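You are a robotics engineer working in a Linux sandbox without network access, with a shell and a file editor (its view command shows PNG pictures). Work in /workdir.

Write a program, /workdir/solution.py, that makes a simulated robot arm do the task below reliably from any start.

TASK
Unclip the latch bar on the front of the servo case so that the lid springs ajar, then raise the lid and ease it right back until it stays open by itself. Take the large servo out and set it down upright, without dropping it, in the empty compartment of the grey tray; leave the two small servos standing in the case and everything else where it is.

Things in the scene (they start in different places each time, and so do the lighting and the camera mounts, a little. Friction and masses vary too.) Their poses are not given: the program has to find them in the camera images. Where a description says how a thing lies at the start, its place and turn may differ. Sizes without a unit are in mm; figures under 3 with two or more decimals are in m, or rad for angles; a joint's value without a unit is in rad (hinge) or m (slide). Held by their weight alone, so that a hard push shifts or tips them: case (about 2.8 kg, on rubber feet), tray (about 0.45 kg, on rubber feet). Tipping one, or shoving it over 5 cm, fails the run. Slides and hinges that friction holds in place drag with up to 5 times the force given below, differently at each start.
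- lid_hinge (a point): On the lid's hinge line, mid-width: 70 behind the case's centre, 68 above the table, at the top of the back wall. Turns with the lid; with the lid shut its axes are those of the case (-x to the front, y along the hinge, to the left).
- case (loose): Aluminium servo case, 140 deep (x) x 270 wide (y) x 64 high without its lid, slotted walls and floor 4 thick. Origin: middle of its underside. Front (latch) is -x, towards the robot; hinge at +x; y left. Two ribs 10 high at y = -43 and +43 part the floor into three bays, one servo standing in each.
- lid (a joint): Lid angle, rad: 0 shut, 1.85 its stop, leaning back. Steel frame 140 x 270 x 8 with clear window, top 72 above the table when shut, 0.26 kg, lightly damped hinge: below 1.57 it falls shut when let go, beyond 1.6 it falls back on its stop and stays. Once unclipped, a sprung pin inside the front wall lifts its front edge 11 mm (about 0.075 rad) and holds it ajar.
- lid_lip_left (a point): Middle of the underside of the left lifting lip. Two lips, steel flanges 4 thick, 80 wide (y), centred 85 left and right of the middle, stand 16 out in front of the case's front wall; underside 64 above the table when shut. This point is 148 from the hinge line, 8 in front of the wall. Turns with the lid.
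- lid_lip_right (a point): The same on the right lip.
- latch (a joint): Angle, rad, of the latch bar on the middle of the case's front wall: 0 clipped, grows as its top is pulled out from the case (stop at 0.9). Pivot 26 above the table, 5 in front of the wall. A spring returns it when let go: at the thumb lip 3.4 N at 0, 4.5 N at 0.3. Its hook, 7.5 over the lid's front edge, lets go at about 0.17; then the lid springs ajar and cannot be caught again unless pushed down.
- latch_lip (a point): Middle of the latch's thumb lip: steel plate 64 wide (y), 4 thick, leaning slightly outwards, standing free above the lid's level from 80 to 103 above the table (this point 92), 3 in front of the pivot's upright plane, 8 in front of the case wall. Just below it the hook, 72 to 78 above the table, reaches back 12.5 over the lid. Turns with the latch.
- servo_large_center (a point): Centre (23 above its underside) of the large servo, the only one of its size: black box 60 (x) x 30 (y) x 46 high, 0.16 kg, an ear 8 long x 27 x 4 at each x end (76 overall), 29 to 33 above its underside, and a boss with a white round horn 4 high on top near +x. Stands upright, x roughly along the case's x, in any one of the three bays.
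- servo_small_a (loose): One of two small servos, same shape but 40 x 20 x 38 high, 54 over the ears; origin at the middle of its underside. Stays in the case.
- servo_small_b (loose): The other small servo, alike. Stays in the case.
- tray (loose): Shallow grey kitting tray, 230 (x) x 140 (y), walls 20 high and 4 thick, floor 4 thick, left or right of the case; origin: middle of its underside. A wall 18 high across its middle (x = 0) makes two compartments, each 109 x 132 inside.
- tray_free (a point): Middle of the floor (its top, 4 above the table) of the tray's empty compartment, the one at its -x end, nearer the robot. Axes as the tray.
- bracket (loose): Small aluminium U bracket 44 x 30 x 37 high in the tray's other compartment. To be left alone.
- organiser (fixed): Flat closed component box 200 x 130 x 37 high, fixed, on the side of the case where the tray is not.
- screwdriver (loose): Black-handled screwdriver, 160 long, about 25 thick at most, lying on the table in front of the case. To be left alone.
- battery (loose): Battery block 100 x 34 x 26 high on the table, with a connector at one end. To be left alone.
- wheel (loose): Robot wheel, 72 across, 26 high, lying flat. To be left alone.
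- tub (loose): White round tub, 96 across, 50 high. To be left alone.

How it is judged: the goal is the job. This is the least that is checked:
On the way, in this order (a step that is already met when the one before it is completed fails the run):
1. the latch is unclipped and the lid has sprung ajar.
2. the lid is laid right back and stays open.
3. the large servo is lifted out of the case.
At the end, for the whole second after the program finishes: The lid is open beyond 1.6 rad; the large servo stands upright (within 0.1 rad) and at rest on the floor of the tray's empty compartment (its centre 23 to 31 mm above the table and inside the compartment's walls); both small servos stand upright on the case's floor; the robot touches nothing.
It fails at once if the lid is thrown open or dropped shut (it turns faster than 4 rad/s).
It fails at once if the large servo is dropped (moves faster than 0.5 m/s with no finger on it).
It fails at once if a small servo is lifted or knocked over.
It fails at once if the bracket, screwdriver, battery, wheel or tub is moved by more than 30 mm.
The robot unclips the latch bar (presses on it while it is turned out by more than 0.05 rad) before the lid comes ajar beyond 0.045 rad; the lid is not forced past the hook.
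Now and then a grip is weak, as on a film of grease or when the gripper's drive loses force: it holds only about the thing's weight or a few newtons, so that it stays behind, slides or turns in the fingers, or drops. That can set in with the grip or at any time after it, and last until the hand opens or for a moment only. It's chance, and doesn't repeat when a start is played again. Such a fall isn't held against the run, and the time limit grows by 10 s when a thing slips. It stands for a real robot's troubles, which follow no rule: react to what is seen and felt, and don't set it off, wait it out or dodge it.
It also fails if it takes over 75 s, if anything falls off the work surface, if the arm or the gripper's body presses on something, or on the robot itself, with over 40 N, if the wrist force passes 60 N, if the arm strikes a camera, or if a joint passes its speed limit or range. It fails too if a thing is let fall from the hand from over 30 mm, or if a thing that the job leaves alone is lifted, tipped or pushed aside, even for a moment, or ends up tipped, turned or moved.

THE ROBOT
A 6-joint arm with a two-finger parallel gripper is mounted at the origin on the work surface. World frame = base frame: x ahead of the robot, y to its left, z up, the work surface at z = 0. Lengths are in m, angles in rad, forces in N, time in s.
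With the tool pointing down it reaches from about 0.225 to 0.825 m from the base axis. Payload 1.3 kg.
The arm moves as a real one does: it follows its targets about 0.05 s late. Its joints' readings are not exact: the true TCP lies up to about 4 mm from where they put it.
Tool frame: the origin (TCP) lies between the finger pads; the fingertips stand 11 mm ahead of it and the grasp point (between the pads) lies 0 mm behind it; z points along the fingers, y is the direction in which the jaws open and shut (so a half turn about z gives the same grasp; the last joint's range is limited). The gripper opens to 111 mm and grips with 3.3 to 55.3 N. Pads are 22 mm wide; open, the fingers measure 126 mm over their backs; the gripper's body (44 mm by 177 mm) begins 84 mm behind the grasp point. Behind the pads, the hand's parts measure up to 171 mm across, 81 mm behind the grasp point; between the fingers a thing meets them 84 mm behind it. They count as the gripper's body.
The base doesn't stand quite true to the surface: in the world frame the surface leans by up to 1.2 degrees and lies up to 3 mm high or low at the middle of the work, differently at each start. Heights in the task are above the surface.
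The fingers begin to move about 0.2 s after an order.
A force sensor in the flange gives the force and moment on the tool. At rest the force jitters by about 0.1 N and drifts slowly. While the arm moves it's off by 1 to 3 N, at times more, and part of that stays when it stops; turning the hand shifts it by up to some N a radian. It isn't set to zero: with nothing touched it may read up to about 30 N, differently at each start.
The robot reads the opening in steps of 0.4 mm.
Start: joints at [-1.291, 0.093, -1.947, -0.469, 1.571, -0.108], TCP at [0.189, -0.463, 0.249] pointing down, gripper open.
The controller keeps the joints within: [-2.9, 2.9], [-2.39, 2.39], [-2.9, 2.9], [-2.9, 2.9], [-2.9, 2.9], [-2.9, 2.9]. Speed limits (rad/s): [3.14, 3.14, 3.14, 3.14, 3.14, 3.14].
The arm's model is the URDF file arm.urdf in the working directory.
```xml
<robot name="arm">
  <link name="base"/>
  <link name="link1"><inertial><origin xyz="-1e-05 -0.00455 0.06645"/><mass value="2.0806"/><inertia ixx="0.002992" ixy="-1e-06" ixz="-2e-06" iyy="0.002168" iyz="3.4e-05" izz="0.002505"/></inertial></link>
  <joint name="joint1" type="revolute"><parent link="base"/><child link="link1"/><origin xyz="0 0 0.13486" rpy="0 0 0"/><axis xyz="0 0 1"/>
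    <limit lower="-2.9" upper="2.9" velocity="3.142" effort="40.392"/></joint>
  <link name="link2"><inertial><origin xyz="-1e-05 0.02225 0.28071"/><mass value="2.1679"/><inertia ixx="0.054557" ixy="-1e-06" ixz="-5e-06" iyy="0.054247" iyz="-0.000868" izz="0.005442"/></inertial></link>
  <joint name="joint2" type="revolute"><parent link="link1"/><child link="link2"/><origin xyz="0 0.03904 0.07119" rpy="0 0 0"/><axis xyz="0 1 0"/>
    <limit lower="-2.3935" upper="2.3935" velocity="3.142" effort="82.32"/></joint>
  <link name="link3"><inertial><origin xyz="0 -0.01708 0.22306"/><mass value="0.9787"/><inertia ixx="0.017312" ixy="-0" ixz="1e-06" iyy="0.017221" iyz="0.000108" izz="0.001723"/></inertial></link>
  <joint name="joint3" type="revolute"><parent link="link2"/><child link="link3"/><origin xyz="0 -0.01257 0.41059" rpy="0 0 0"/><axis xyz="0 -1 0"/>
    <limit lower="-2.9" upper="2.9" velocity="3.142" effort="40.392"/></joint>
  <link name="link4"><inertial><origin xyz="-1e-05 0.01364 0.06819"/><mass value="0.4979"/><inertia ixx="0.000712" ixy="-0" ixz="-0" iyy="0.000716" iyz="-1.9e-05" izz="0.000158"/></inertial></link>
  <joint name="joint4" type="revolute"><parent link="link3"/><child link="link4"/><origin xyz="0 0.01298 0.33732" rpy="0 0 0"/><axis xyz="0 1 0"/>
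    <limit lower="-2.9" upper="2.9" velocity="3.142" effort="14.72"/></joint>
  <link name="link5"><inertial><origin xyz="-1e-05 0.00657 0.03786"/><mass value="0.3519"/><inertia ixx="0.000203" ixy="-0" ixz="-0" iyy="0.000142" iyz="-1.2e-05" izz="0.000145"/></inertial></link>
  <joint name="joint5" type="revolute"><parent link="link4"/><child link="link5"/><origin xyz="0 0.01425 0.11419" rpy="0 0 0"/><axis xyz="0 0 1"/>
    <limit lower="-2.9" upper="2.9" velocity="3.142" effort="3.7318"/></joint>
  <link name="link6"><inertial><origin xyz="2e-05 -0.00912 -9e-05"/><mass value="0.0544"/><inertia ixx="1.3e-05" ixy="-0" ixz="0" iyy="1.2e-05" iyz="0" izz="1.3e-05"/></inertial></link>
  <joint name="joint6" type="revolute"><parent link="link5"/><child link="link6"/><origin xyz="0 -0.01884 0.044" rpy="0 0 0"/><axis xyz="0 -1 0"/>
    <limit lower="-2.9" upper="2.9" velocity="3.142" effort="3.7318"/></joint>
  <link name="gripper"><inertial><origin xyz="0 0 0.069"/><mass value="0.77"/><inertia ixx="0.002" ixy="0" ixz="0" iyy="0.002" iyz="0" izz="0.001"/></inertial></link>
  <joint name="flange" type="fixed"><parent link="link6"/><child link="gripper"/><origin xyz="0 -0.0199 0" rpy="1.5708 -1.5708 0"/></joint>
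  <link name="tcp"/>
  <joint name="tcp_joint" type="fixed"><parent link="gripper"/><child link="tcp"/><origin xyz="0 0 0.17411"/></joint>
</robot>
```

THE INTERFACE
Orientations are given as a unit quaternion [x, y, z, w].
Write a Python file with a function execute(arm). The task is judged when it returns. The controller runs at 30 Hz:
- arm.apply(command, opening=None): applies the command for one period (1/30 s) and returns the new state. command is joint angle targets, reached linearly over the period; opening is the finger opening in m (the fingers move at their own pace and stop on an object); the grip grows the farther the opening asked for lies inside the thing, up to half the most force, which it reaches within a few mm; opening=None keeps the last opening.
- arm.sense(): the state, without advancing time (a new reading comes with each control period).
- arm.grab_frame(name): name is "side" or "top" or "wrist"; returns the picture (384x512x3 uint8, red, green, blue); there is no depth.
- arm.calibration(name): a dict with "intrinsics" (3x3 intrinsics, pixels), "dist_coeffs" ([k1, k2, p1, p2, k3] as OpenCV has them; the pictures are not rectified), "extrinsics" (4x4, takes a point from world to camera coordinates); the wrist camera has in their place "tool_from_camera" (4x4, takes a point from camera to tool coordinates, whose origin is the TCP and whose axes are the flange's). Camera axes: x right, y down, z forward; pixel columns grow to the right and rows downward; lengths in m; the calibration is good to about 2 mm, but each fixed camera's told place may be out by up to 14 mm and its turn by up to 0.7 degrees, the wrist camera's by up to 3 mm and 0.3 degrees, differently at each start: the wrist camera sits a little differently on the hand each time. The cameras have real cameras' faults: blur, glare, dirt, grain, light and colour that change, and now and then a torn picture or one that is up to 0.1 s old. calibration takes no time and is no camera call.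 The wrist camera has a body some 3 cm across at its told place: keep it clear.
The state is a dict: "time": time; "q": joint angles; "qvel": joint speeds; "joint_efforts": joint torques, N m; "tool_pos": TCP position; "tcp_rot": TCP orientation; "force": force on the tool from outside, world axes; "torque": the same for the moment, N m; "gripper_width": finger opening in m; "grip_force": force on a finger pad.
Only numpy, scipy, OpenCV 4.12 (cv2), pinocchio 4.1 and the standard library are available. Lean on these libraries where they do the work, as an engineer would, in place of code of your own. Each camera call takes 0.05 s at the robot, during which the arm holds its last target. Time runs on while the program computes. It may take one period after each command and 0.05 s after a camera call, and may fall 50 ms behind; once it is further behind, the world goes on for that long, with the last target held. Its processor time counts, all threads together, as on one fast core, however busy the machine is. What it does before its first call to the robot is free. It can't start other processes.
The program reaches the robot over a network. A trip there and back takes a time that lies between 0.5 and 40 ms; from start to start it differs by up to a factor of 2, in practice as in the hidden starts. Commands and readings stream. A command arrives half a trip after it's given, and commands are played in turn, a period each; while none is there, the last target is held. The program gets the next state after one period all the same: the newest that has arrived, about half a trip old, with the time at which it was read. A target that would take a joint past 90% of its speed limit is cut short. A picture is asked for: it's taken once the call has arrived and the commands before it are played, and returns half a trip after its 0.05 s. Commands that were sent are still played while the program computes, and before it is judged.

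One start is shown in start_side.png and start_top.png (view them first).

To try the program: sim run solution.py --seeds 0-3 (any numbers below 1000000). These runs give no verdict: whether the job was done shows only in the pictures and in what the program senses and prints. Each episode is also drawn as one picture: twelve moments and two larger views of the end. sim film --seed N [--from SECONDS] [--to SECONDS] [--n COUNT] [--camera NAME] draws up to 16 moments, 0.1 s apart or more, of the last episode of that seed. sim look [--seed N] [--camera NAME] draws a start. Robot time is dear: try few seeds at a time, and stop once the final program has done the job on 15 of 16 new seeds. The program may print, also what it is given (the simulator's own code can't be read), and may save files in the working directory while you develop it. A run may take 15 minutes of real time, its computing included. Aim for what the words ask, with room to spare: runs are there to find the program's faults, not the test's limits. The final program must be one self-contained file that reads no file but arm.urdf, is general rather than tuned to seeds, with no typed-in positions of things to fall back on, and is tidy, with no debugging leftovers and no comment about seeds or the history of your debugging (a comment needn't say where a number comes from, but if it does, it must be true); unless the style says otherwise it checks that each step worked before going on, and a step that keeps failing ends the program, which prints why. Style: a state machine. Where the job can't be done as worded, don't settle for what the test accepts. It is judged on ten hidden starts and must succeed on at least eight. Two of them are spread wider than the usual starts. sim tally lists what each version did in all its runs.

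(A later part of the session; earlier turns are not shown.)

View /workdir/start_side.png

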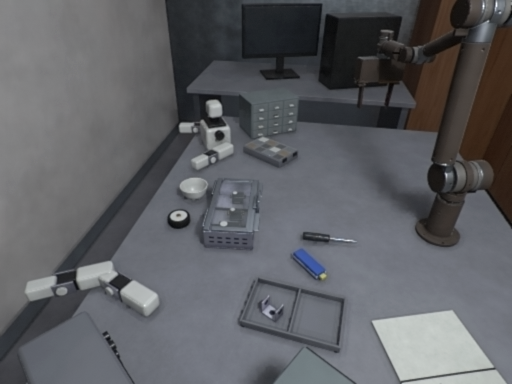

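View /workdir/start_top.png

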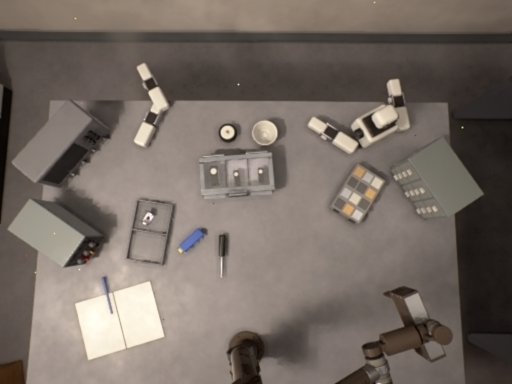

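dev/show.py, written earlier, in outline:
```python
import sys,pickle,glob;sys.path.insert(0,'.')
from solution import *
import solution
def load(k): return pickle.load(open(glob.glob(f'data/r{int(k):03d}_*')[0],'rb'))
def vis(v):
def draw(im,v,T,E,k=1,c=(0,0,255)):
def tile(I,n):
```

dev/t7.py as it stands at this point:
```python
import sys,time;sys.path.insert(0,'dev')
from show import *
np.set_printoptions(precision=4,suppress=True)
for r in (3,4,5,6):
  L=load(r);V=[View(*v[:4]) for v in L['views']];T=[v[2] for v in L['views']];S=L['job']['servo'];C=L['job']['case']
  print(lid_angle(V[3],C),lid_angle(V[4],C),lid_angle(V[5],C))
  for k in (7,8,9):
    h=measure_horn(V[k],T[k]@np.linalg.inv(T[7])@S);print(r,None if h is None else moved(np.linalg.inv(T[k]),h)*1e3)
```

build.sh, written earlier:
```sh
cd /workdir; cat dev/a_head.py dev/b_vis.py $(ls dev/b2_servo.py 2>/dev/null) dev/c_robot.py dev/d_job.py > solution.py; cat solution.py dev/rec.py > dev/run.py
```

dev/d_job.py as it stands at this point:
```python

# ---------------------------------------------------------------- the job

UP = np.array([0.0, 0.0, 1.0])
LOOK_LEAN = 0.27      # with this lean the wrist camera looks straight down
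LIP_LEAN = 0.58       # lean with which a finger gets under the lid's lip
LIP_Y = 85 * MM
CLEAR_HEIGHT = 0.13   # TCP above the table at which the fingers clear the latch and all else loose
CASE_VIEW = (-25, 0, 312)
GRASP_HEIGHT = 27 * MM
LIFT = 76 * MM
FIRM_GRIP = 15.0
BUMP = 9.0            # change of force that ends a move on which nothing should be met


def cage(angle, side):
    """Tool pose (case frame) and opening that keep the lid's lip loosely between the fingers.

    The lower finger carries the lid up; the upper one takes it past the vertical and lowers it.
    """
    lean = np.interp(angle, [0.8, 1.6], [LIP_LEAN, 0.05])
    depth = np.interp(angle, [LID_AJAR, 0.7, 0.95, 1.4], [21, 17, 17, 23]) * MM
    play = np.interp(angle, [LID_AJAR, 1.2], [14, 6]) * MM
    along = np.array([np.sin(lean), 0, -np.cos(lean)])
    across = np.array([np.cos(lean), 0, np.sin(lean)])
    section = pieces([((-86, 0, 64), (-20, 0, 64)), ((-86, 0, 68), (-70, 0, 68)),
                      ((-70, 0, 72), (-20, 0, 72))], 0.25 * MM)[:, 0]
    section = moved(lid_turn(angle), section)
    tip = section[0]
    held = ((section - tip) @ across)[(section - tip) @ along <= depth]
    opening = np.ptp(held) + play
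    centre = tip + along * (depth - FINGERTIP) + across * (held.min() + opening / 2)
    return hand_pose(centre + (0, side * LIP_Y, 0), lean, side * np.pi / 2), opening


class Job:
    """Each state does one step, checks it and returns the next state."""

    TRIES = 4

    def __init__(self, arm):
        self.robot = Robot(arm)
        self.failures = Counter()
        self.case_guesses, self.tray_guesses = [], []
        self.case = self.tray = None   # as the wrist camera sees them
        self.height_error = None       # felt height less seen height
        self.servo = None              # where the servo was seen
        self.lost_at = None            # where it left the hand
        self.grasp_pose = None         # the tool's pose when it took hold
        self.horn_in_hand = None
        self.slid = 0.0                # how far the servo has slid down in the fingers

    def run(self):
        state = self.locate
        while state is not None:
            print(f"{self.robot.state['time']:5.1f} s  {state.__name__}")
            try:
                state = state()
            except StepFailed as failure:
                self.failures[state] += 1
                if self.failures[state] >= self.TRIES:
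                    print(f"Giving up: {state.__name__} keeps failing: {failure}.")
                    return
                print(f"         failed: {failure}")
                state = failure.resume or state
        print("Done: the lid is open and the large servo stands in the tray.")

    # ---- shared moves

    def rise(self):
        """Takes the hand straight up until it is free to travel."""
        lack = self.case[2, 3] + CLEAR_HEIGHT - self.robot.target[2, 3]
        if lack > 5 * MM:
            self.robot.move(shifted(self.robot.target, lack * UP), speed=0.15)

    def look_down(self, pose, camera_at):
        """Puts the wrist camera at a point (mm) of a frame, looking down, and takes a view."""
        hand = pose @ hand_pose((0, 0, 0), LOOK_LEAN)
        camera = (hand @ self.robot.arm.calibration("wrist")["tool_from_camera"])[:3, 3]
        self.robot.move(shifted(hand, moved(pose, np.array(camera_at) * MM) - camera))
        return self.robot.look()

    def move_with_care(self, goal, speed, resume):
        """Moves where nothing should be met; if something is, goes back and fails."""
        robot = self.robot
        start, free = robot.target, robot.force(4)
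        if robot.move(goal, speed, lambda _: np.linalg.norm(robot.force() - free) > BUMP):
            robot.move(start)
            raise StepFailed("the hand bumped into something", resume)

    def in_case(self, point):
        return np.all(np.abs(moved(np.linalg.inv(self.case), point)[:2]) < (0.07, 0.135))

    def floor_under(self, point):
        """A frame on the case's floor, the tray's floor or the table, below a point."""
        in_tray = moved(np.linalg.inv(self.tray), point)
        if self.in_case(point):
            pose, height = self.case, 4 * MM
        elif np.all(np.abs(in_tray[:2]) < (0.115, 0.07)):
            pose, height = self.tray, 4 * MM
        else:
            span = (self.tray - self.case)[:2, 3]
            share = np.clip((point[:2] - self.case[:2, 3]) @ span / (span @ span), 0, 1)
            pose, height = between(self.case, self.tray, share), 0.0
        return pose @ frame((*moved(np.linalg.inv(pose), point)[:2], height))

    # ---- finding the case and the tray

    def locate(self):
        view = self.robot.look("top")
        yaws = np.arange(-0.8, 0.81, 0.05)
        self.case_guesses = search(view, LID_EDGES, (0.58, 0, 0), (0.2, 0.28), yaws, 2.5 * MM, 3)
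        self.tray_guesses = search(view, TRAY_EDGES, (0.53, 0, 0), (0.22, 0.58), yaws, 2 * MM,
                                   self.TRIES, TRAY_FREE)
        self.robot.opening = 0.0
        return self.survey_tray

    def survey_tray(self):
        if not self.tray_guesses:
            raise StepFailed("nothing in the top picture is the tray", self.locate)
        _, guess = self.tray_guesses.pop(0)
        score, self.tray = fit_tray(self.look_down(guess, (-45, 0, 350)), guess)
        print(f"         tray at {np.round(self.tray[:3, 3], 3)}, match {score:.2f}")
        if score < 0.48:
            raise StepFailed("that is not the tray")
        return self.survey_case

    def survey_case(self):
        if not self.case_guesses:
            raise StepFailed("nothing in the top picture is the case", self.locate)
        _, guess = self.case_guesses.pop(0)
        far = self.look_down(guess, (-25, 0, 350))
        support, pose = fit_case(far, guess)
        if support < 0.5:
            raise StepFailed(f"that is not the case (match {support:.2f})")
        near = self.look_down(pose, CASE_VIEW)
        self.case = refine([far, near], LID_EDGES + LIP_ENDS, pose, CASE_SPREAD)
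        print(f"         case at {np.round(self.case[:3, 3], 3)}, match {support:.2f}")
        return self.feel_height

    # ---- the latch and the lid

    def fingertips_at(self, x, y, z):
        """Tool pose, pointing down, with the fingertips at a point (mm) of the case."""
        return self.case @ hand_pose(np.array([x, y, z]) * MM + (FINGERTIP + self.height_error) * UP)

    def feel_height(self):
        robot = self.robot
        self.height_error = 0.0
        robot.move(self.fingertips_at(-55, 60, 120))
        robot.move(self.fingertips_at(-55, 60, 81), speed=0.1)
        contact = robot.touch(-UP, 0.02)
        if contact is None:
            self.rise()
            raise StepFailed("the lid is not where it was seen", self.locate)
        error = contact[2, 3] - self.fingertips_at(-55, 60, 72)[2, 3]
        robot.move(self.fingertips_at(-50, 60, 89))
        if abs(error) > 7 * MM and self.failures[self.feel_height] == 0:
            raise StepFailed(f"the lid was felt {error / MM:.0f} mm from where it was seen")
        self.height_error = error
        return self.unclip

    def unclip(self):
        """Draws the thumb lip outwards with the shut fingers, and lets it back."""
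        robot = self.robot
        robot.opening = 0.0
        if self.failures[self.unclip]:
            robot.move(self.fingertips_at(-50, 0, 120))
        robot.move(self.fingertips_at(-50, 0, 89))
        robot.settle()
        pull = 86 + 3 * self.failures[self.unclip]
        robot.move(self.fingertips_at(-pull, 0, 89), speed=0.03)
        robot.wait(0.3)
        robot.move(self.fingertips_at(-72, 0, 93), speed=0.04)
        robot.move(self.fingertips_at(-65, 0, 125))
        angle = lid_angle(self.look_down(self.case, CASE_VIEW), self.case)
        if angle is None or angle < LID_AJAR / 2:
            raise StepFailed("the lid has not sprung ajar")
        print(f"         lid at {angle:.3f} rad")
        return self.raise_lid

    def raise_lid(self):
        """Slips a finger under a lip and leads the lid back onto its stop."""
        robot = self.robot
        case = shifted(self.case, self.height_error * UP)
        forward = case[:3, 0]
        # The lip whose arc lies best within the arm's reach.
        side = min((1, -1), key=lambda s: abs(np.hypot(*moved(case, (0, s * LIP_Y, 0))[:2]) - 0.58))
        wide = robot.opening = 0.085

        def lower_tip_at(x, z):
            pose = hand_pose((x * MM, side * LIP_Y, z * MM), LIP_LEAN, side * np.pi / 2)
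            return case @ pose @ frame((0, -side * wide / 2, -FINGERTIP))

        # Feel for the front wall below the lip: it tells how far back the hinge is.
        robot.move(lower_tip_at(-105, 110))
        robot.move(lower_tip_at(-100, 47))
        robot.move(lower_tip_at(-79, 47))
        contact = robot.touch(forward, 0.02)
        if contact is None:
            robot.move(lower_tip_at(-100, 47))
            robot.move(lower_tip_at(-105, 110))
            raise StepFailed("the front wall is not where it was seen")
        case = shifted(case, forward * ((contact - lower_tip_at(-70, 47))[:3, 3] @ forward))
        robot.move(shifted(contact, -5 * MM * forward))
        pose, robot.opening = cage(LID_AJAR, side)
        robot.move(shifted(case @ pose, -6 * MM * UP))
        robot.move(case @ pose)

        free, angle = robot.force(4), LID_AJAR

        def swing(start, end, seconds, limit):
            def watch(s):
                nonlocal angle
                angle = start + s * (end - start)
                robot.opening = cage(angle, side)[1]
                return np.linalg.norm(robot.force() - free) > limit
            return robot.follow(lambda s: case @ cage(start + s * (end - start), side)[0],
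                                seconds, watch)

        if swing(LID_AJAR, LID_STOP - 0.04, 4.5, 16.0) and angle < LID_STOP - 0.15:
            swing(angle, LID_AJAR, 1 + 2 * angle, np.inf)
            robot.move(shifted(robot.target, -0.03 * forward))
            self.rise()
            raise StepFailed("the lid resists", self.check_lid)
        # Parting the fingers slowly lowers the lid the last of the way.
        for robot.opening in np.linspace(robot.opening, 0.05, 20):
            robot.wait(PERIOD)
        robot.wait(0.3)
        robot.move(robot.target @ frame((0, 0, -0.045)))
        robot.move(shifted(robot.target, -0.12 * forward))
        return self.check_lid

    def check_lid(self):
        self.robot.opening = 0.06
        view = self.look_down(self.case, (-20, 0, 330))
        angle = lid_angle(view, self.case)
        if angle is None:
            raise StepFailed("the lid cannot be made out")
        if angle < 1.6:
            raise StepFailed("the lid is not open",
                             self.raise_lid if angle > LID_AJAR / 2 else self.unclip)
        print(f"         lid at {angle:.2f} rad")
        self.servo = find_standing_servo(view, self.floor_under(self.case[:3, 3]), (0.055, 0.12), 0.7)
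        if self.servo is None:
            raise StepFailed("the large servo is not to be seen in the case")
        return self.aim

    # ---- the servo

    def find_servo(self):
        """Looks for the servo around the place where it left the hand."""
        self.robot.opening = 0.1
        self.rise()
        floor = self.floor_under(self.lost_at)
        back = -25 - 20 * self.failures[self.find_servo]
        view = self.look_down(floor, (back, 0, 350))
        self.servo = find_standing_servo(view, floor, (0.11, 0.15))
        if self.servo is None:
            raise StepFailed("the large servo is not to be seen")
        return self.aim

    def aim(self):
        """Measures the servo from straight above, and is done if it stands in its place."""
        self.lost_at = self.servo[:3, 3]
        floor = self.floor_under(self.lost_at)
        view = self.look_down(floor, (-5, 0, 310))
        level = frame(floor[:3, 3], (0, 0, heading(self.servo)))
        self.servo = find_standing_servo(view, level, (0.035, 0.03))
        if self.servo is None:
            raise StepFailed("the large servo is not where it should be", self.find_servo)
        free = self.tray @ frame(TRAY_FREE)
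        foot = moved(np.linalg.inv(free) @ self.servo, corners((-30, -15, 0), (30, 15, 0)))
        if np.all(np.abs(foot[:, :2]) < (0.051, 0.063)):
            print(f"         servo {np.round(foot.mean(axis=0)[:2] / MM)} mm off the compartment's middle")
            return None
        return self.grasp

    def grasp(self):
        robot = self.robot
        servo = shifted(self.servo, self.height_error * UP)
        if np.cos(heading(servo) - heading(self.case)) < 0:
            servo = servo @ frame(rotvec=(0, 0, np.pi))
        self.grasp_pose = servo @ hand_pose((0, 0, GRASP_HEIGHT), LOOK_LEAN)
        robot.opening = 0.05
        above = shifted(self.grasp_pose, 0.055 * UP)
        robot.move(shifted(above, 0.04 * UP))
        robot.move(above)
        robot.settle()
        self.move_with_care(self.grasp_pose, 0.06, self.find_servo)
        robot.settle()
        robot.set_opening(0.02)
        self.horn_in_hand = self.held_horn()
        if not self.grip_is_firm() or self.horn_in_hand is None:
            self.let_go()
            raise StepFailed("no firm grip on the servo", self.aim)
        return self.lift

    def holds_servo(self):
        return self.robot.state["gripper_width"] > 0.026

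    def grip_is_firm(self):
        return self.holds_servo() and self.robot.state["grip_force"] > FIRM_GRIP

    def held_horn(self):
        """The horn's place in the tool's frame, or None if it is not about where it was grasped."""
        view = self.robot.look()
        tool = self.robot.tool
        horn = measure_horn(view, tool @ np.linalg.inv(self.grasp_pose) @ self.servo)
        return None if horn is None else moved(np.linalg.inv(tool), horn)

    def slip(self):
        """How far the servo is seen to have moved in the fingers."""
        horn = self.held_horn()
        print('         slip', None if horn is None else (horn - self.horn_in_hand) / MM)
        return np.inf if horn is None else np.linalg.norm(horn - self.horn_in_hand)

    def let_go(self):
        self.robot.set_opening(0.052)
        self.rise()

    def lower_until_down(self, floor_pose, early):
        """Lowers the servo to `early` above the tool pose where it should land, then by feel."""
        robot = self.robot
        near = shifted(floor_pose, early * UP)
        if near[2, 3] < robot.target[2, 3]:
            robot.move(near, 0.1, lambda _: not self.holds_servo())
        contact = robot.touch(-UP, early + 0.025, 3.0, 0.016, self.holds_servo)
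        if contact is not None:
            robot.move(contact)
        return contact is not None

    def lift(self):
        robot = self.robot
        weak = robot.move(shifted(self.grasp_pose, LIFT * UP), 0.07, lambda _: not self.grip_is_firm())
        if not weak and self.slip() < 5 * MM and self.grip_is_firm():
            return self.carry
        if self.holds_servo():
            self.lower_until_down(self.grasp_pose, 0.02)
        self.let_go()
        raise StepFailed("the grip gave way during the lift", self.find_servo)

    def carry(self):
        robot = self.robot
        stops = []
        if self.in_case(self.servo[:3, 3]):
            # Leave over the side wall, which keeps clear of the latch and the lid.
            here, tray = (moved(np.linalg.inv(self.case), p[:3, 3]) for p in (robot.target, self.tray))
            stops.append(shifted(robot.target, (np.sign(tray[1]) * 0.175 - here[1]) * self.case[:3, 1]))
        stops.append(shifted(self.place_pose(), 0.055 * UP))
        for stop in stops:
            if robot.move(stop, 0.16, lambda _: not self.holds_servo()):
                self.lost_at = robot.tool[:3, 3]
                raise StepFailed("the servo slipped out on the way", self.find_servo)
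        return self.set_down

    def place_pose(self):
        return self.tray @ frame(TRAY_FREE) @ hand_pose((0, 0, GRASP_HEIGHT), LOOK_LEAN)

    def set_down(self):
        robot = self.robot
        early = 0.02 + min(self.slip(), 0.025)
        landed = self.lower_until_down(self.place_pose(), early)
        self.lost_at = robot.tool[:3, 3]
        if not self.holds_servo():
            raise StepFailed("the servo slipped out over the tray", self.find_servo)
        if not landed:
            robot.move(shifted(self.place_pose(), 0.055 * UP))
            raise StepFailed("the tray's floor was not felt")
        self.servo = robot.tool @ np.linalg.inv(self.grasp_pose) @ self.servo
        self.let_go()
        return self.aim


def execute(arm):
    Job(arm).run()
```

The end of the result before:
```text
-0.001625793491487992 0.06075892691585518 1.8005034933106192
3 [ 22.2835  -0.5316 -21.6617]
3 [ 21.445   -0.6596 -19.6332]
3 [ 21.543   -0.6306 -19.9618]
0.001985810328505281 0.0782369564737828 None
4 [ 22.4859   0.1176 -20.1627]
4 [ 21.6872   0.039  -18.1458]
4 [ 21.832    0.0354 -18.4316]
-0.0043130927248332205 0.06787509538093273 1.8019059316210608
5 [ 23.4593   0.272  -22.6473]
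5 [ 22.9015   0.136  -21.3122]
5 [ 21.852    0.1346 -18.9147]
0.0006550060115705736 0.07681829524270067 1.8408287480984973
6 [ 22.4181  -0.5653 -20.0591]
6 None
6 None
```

```bash
cd /workdir; sed -i 's/self.slip() < 5 \* MM/self.slip() < 8 * MM/' dev/d_job.py; sh dev/build.sh; sim run dev/run.py --seeds 7-12
```

```text
seed 7: ran (45.52 s, 1.62 s of it while the program computed)
  peaks (forces smoothed over 0.04 s; joint_speed as a share of its limit): {'wrist_N': 9.07, 'joint_speed': 0.62}
  printed:
      0.0 s  locate
      1.3 s  survey_tray
             tray at [ 0.515 -0.306 -0.011], match 0.75
      4.4 s  survey_case
             case at [0.614 0.086 0.008], match 0.64
      8.0 s  feel_height
     10.7 s  unclip
             lid at 0.081 rad
     15.4 s  raise_lid
     27.1 s  check_lid
             lid at 1.86 rad
     29.6 s  aim
     30.7 s  grasp
     34.3 s  lift
             slip [-1.4128 -0.1897  3.4099]
     35.9 s  carry
     38.7 s  set_down
             slip [-1.7206 -0.3194  4.2491]
     42.9 s  aim
             servo [ 1. -1.] mm off the compartment's middle
    Done: the lid is open and the large servo stands in the tray.
    data/r008_899.pkl
seed 8: ran (45.25 s, 1.78 s of it while the program computed)
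  peaks (forces smoothed over 0.04 s; joint_speed as a share of its limit): {'wrist_N': 9.48, 'joint_speed': 0.62}
  printed:
      0.0 s  locate
      0.5 s  survey_tray
             tray at [ 0.57   0.406 -0.005], match 0.76
      5.2 s  survey_case
             case at [0.612 0.117 0.003], match 0.63
      8.9 s  feel_height
     11.7 s  unclip
             lid at 0.063 rad
     16.2 s  raise_lid
     27.9 s  check_lid
             lid at 1.81 rad
     30.3 s  aim
     31.5 s  grasp
     35.0 s  lift
             slip [-1.4209 -0.2621  3.2096]
     36.5 s  carry
     38.6 s  set_down
             slip [-2.9866 -0.3281  7.4087]
     42.8 s  aim
             servo [0. 2.] mm off the compartment's middle
    Done: the lid is open and the large servo stands in the tray.
    data/r009_71.pkl
seed 9: ran (46.93 s, 1.77 s of it while the program computed)
  peaks (forces smoothed over 0.04 s; joint_speed as a share of its limit): {'wrist_N': 7.69, 'joint_speed': 0.62}
  printed:
      0.0 s  locate
      1.4 s  survey_tray
             tray at [ 0.56   0.412 -0.003], match 0.75
      6.4 s  survey_case
             case at [0.542 0.032 0.003], match 0.63
     10.3 s  feel_height
     12.9 s  unclip
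             lid at 0.072 rad
     17.5 s  raise_lid
     29.1 s  check_lid
             lid at 1.81 rad
     31.5 s  aim
     32.7 s  grasp
     36.3 s  lift
             slip [ 0.2795  0.0001 -0.5804]
     38.0 s  carry
     40.3 s  set_down
             slip [-2.0491 -0.1257  4.904 ]
     44.4 s  aim
             servo [ 0. -1.] mm off the compartment's middle
    Done: the lid is open and the large servo stands in the tray.
    data/r010_1868.pkl
seed 10: ran (43.67 s, 1.75 s of it while the program computed)
  peaks (forces smoothed over 0.04 s; joint_speed as a share of its limit): {'wrist_N': 8.96, 'joint_speed': 0.62}
  printed:
      0.0 s  locate
      0.5 s  survey_tray
             tray at [ 0.595 -0.28  -0.01 ], match 0.74
      3.8 s  survey_case
             case at [0.561 0.025 0.004], match 0.63
      7.4 s  feel_height
      9.7 s  unclip
             lid at 0.085 rad
     14.3 s  raise_lid
     26.0 s  check_lid
             lid at 1.85 rad
     28.4 s  aim
     29.6 s  grasp
     33.1 s  lift
             slip [-1.2092 -0.2089  2.902 ]
     34.7 s  carry
     37.3 s  set_down
             slip [-1.8969 -0.3188  4.8473]
     41.2 s  aim
             servo [0. 1.] mm off the compartment's middle
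    Done: the lid is open and the large servo stands in the tray.
    data/r007_1556.pkl
seed 11: ran (48.72 s, 1.17 s of it while the program computed)
  peaks (forces smoothed over 0.04 s; joint_speed as a share of its limit): {'wrist_N': 9.6, 'joint_speed': 0.65}
  printed:
      0.0 s  locate
      0.5 s  survey_tray
             tray at [ 0.419  0.44  -0.008], match 0.58
      5.4 s  survey_case
             case at [ 0.632 -0.109  0.001], match 0.66
      9.1 s  feel_height
     11.6 s  unclip
             lid at 0.069 rad
     16.5 s  raise_lid
     28.3 s  check_lid
             lid at 1.81 rad
     30.7 s  aim
     32.1 s  grasp
     35.6 s  lift
             slip [-0.9363 -0.034   2.4159]
     37.2 s  carry
     42.0 s  set_down
             slip [-1.2438 -0.1858  3.2393]
     46.2 s  aim
             servo [2. 0.] mm off the compartment's middle
    Done: the lid is open and the large servo stands in the tray.
    data/r011_3763.pkl
seed 12: ran (44.79 s, 1.37 s of it while the program computed)
  peaks (forces smoothed over 0.04 s; joint_speed as a share of its limit): {'wrist_N': 7.29, 'joint_speed': 0.62}
  printed:
      0.0 s  locate
      0.5 s  survey_tray
             tray at [ 0.59  -0.337  0.005], match 0.72
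      3.1 s  survey_case
             case at [ 0.541 -0.005  0.006], match 0.64
      6.7 s  feel_height
      9.6 s  unclip
             lid at 0.061 rad
     14.1 s  raise_lid
     25.7 s  check_lid
             lid at 1.82 rad
     28.1 s  aim
     29.5 s  grasp
     33.2 s  lift
             slip [-0.0127  0.0106  0.1634]
     34.8 s  carry
     37.4 s  set_down
             slip [-1.935  -0.1642  4.5429]
     42.2 s  aim
             servo [2. 0.] mm off the compartment's middle
    Done: the lid is open and the large servo stands in the tray.
    data/r012_2130.pkl
seed 7 drawn, picture: /workdir/pics/film_14_7.png
seed 8 drawn, picture: /workdir/pics/film_14_8.png
seed 9 drawn, picture: /workdir/pics/film_14_9.png
seed 10 drawn, picture: /workdir/pics/film_14_10.png
seed 11 drawn, picture: /workdir/pics/film_14_11.png
seed 12 drawn, picture: /workdir/pics/film_14_12.png
6 run
```

```bash
cd /workdir; cat > dev/t8.py <<'E'
import sys,time;sys.path.insert(0,'dev')
from show import *
np.set_printoptions(precision=4,suppress=True)
I=[]
for r in (7,8,9,10,11,12):
  L=load(r)
  for k in (7,8,9):
    f=L['views'][k][0][1][170:290,190:290,::-1];I.append(cv2.resize(f,None,fx=3,fy=3,interpolation=2))
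  t=np.array([s[2]['time'] for s in L['st']]);z=np.array([s[2]['tool_pos'][2] for s in L['st']]);m=t>L['views'][9][4]
  print(r,'case z',L['job']['case'][2,3],'grasp',L['job']['grasp_pose'][2,3]-.031,'contact',z[m].min()-.031,'tray',moved(L['job']['tray'],TRAY_FREE)[2]-.004)
cv2.imwrite('pics/m.png',tile(I,6));plot(load(9),28,46)
E
python dev/t8.py
```

View /workdir/pics/m.png

```text
7 case z 0.004142263170189882 grasp 0.006220314162305146 contact 0.001281393414935529 tray -0.009485706695906478
8 case z 0.007770709291980484 grasp 0.0070019448830323655 contact -0.004522641874393083 tray -0.011173451699614778
9 case z 0.0034901225192872404 grasp 0.0030513796803961976 contact 0.003657974911864696 tray -0.004732031319618595
10 case z 0.0032782295506767973 grasp 0.0027137646331257675 contact 0.003382660834935748 tray -0.003328059474748321
11 case z 0.0005096844635557121 grasp 0.003842500390313988 contact -0.004478816015804531 tray -0.007768065031090741
12 case z 0.005860693194029084 grasp 0.0010687131316963264 contact 0.0016826711663064653 tray 0.004918762239340842
```

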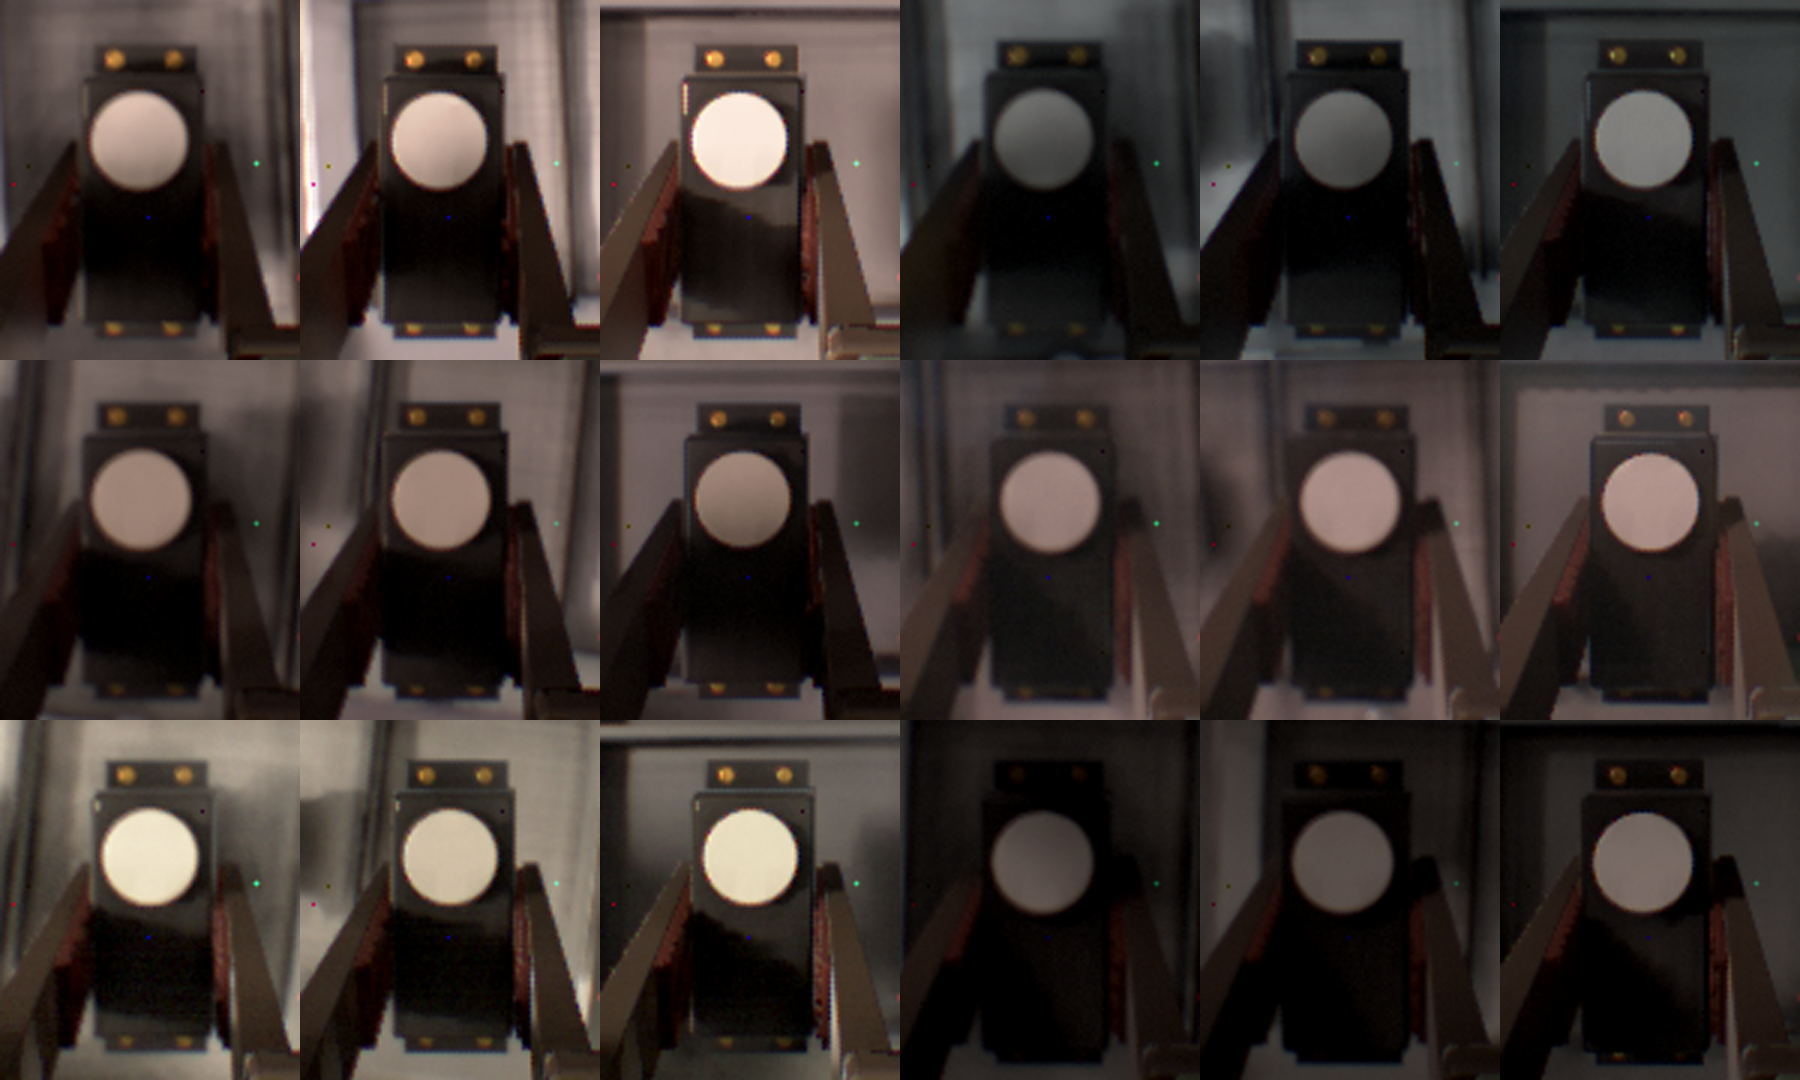

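```bash
cd /workdir; cat > dev/t7.py <<'E'
import sys,time;sys.path.insert(0,'dev')
from show import *
import copy
np.set_printoptions(precision=1,suppress=True)
for pw in (1,2):
 for r in range(7,13):
  L=load(r);V=[View(*v[:4]) for v in L['views']];T=[v[2] for v in L['views']];G=L['job']['grasp_pose']
  S=G@np.linalg.inv(hand_pose((0,0,.027),LOOK_LEAN));o=[]
  for k in (7,8,9):
    v=V[k];s=T[k]@np.linalg.inv(G)@S;c,h=find_horn(v,s@frame((HORN[0],0,0)),(.012,.008))
    w=copy.copy(v);w.log=np.exp(pw*(v.log-v.sample(v.log,v.project(h[None]))))
    h=moved(refine([w],HORN_EDGES,shifted(s,h-moved(s,HORN)),(10,10,30,1,1,1)),HORN);o.append(moved(np.linalg.inv(T[k]),h)*1e3)
  print(pw,r,o[0],o[1]-o[0],o[2]-o[0])
E
python dev/t7.py
cat > dev/inject.py <<'E'

_carry = Job.carry
def carry(self):
    import os
    if getattr(self, 'done_drop', False): return _carry(self)
    self.done_drop = True
    robot = self.robot; cmd = robot.command; a = robot.target[:2, 3]; b = self.place_pose()[:2, 3]
    share = DROPS[int(abs(self.case[0, 3]) * 1e6) % len(DROPS)]; n = [0]
    def command(q):
        if n[0] or np.linalg.norm(robot.target[:2, 3] - a) > share * np.linalg.norm(b - a):
            n[0] += 1
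            if n[0] == 1: print('   INJECT drop', share); robot.opening = 0.0315
            if n[0] == 7: robot.opening = 0.02; robot.command = cmd
        cmd(q)
    robot.command = command
    return _carry(self)
Job.carry = carry
E
(cat solution.py; echo "DROPS=[.25,.4,.55,.7]"; cat dev/inject.py dev/rec.py) > dev/drop.py; sim run dev/drop.py --seeds 7-10 | grep -v -E "locate|survey| at \[|feel_h|unclip|lid at|raise_lid"
```

```text
1 7 [ 19.1  -2.6 -12.1] [-0.5 -0.2  1.2] [-0.6 -0.3  1.7]
1 8 [ 20.7  -1.4 -15.3] [-1.  -0.2  2.4] [-1.1 -0.2  2.8]
1 9 [ 20.3  -1.9 -14.5] [-0.6 -0.2  1.5] [-1.8 -0.2  4.6]
1 10 [ 20.1   0.3 -15.4] [-0.1  0.   0.3] [-1.2 -0.2  2.9]
1 11 [ 19.1  -0.3 -10.1] [-0.4  0.   1.2] [-0.3 -0.1  1.1]
1 12 [ 21.6  -1.2 -19.1] [-0.3 -0.1  0.7] [-1.2 -0.2  2.8]
2 7 [17.8 -3.  -9. ] [-0.2 -0.1  0.4] [-0.2 -0.2  0.8]
2 8 [ 19.   -1.7 -11. ] [-0.2 -0.   0.5] [-0.2 -0.1  0.7]
2 9 [ 18.6  -2.3 -10.2] [-0.2 -0.   0.3] [-0.8  0.   2.1]
2 10 [ 18.3   0.  -11.1] [ 0.1  0.  -0.2] [ 0.1 -0.1 -0.2]
2 11 [17.9 -0.4 -7. ] [-0.2 -0.2  0.7] [ 0.3 -0.  -0.4]
2 12 [ 19.6  -1.6 -14.2] [ 0.1  0.  -0.2] [ 0.2 -0.  -0.5]
seed 7: ran (43.0 s, 1.69 s of it while the program computed)
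  peaks (forces smoothed over 0.04 s; joint_speed as a share of its limit): {'wrist_N': 9.45, 'joint_speed': 0.62}
  printed:
     27.2 s  check_lid
     29.7 s  aim
     30.8 s  grasp
     34.4 s  lift
             slip [-1.619  -0.2454  3.8993]
     36.0 s  carry
       INJECT drop 0.25
             failed: the servo slipped out on the way
     37.2 s  find_servo
             failed: the large servo is not to be seen
     39.0 s  find_servo
             failed: the large servo is not to be seen
     39.8 s  find_servo
             failed: the large servo is not to be seen
     40.7 s  find_servo
    Giving up: find_servo keeps failing: the large servo is not to be seen.
    data/r014_899.pkl
seed 8: ran (54.23 s, 1.49 s of it while the program computed)
  peaks (forces smoothed over 0.04 s; joint_speed as a share of its limit): {'wrist_N': 7.77, 'joint_speed': 0.62}
  printed:
     27.4 s  check_lid
     29.7 s  aim
     30.9 s  grasp
     34.5 s  lift
             slip [-1.4557 -0.1765  3.3967]
     36.0 s  carry
       INJECT drop 0.7
             failed: the servo slipped out on the way
     38.1 s  find_servo
     40.2 s  aim
     41.3 s  grasp
     44.9 s  lift
             slip [-0.702  -0.1408  1.7318]
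     46.5 s  carry
     47.0 s  set_down
             slip [-0.6732 -0.1549  1.4318]
     51.7 s  aim
             servo [1. 1.] mm off the compartment's middle
    Done: the lid is open and the large servo stands in the tray.
    data/r016_71.pkl
seed 9: ran (46.65 s, 1.68 s of it while the program computed)
  peaks (forces smoothed over 0.04 s; joint_speed as a share of its limit): {'wrist_N': 11.79, 'joint_speed': 0.62}
  printed:
     29.4 s  check_lid
     31.9 s  aim
     32.9 s  grasp
     36.6 s  lift
             slip [ 0.3704 -0.0583 -0.6916]
     38.2 s  carry
       INJECT drop 0.55
             failed: the servo slipped out on the way
     40.2 s  find_servo
             failed: the large servo is not to be seen
     42.1 s  find_servo
             failed: the large servo is not to be seen
     43.2 s  find_servo
             failed: the large servo is not to be seen
     44.2 s  find_servo
    Giving up: find_servo keeps failing: the large servo is not to be seen.
    data/r015_1868.pkl
seed 10: ran (41.1 s, 1.15 s of it while the program computed)
  peaks (forces smoothed over 0.04 s; joint_speed as a share of its limit): {'wrist_N': 10.05, 'joint_speed': 0.62}
  printed:
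     25.6 s  check_lid
     28.0 s  aim
     29.2 s  grasp
     32.7 s  lift
             slip [-1.2766 -0.1931  3.0772]
     34.2 s  carry
       INJECT drop 0.25
             failed: the servo slipped out on the way
     35.5 s  find_servo
             failed: the large servo is not to be seen
     37.2 s  find_servo
             failed: the large servo is not to be seen
     38.0 s  find_servo
             failed: the large servo is not to be seen
     38.9 s  find_servo
    Giving up: find_servo keeps failing: the large servo is not to be seen.
    data/r013_1556.pkl
seed 7 drawn, picture: /workdir/pics/film_18_7.png
seed 8 drawn, picture: /workdir/pics/film_18_8.png
seed 9 drawn, picture: /workdir/pics/film_18_9.png
seed 10 drawn, picture: /workdir/pics/film_18_10.png
4 run
```

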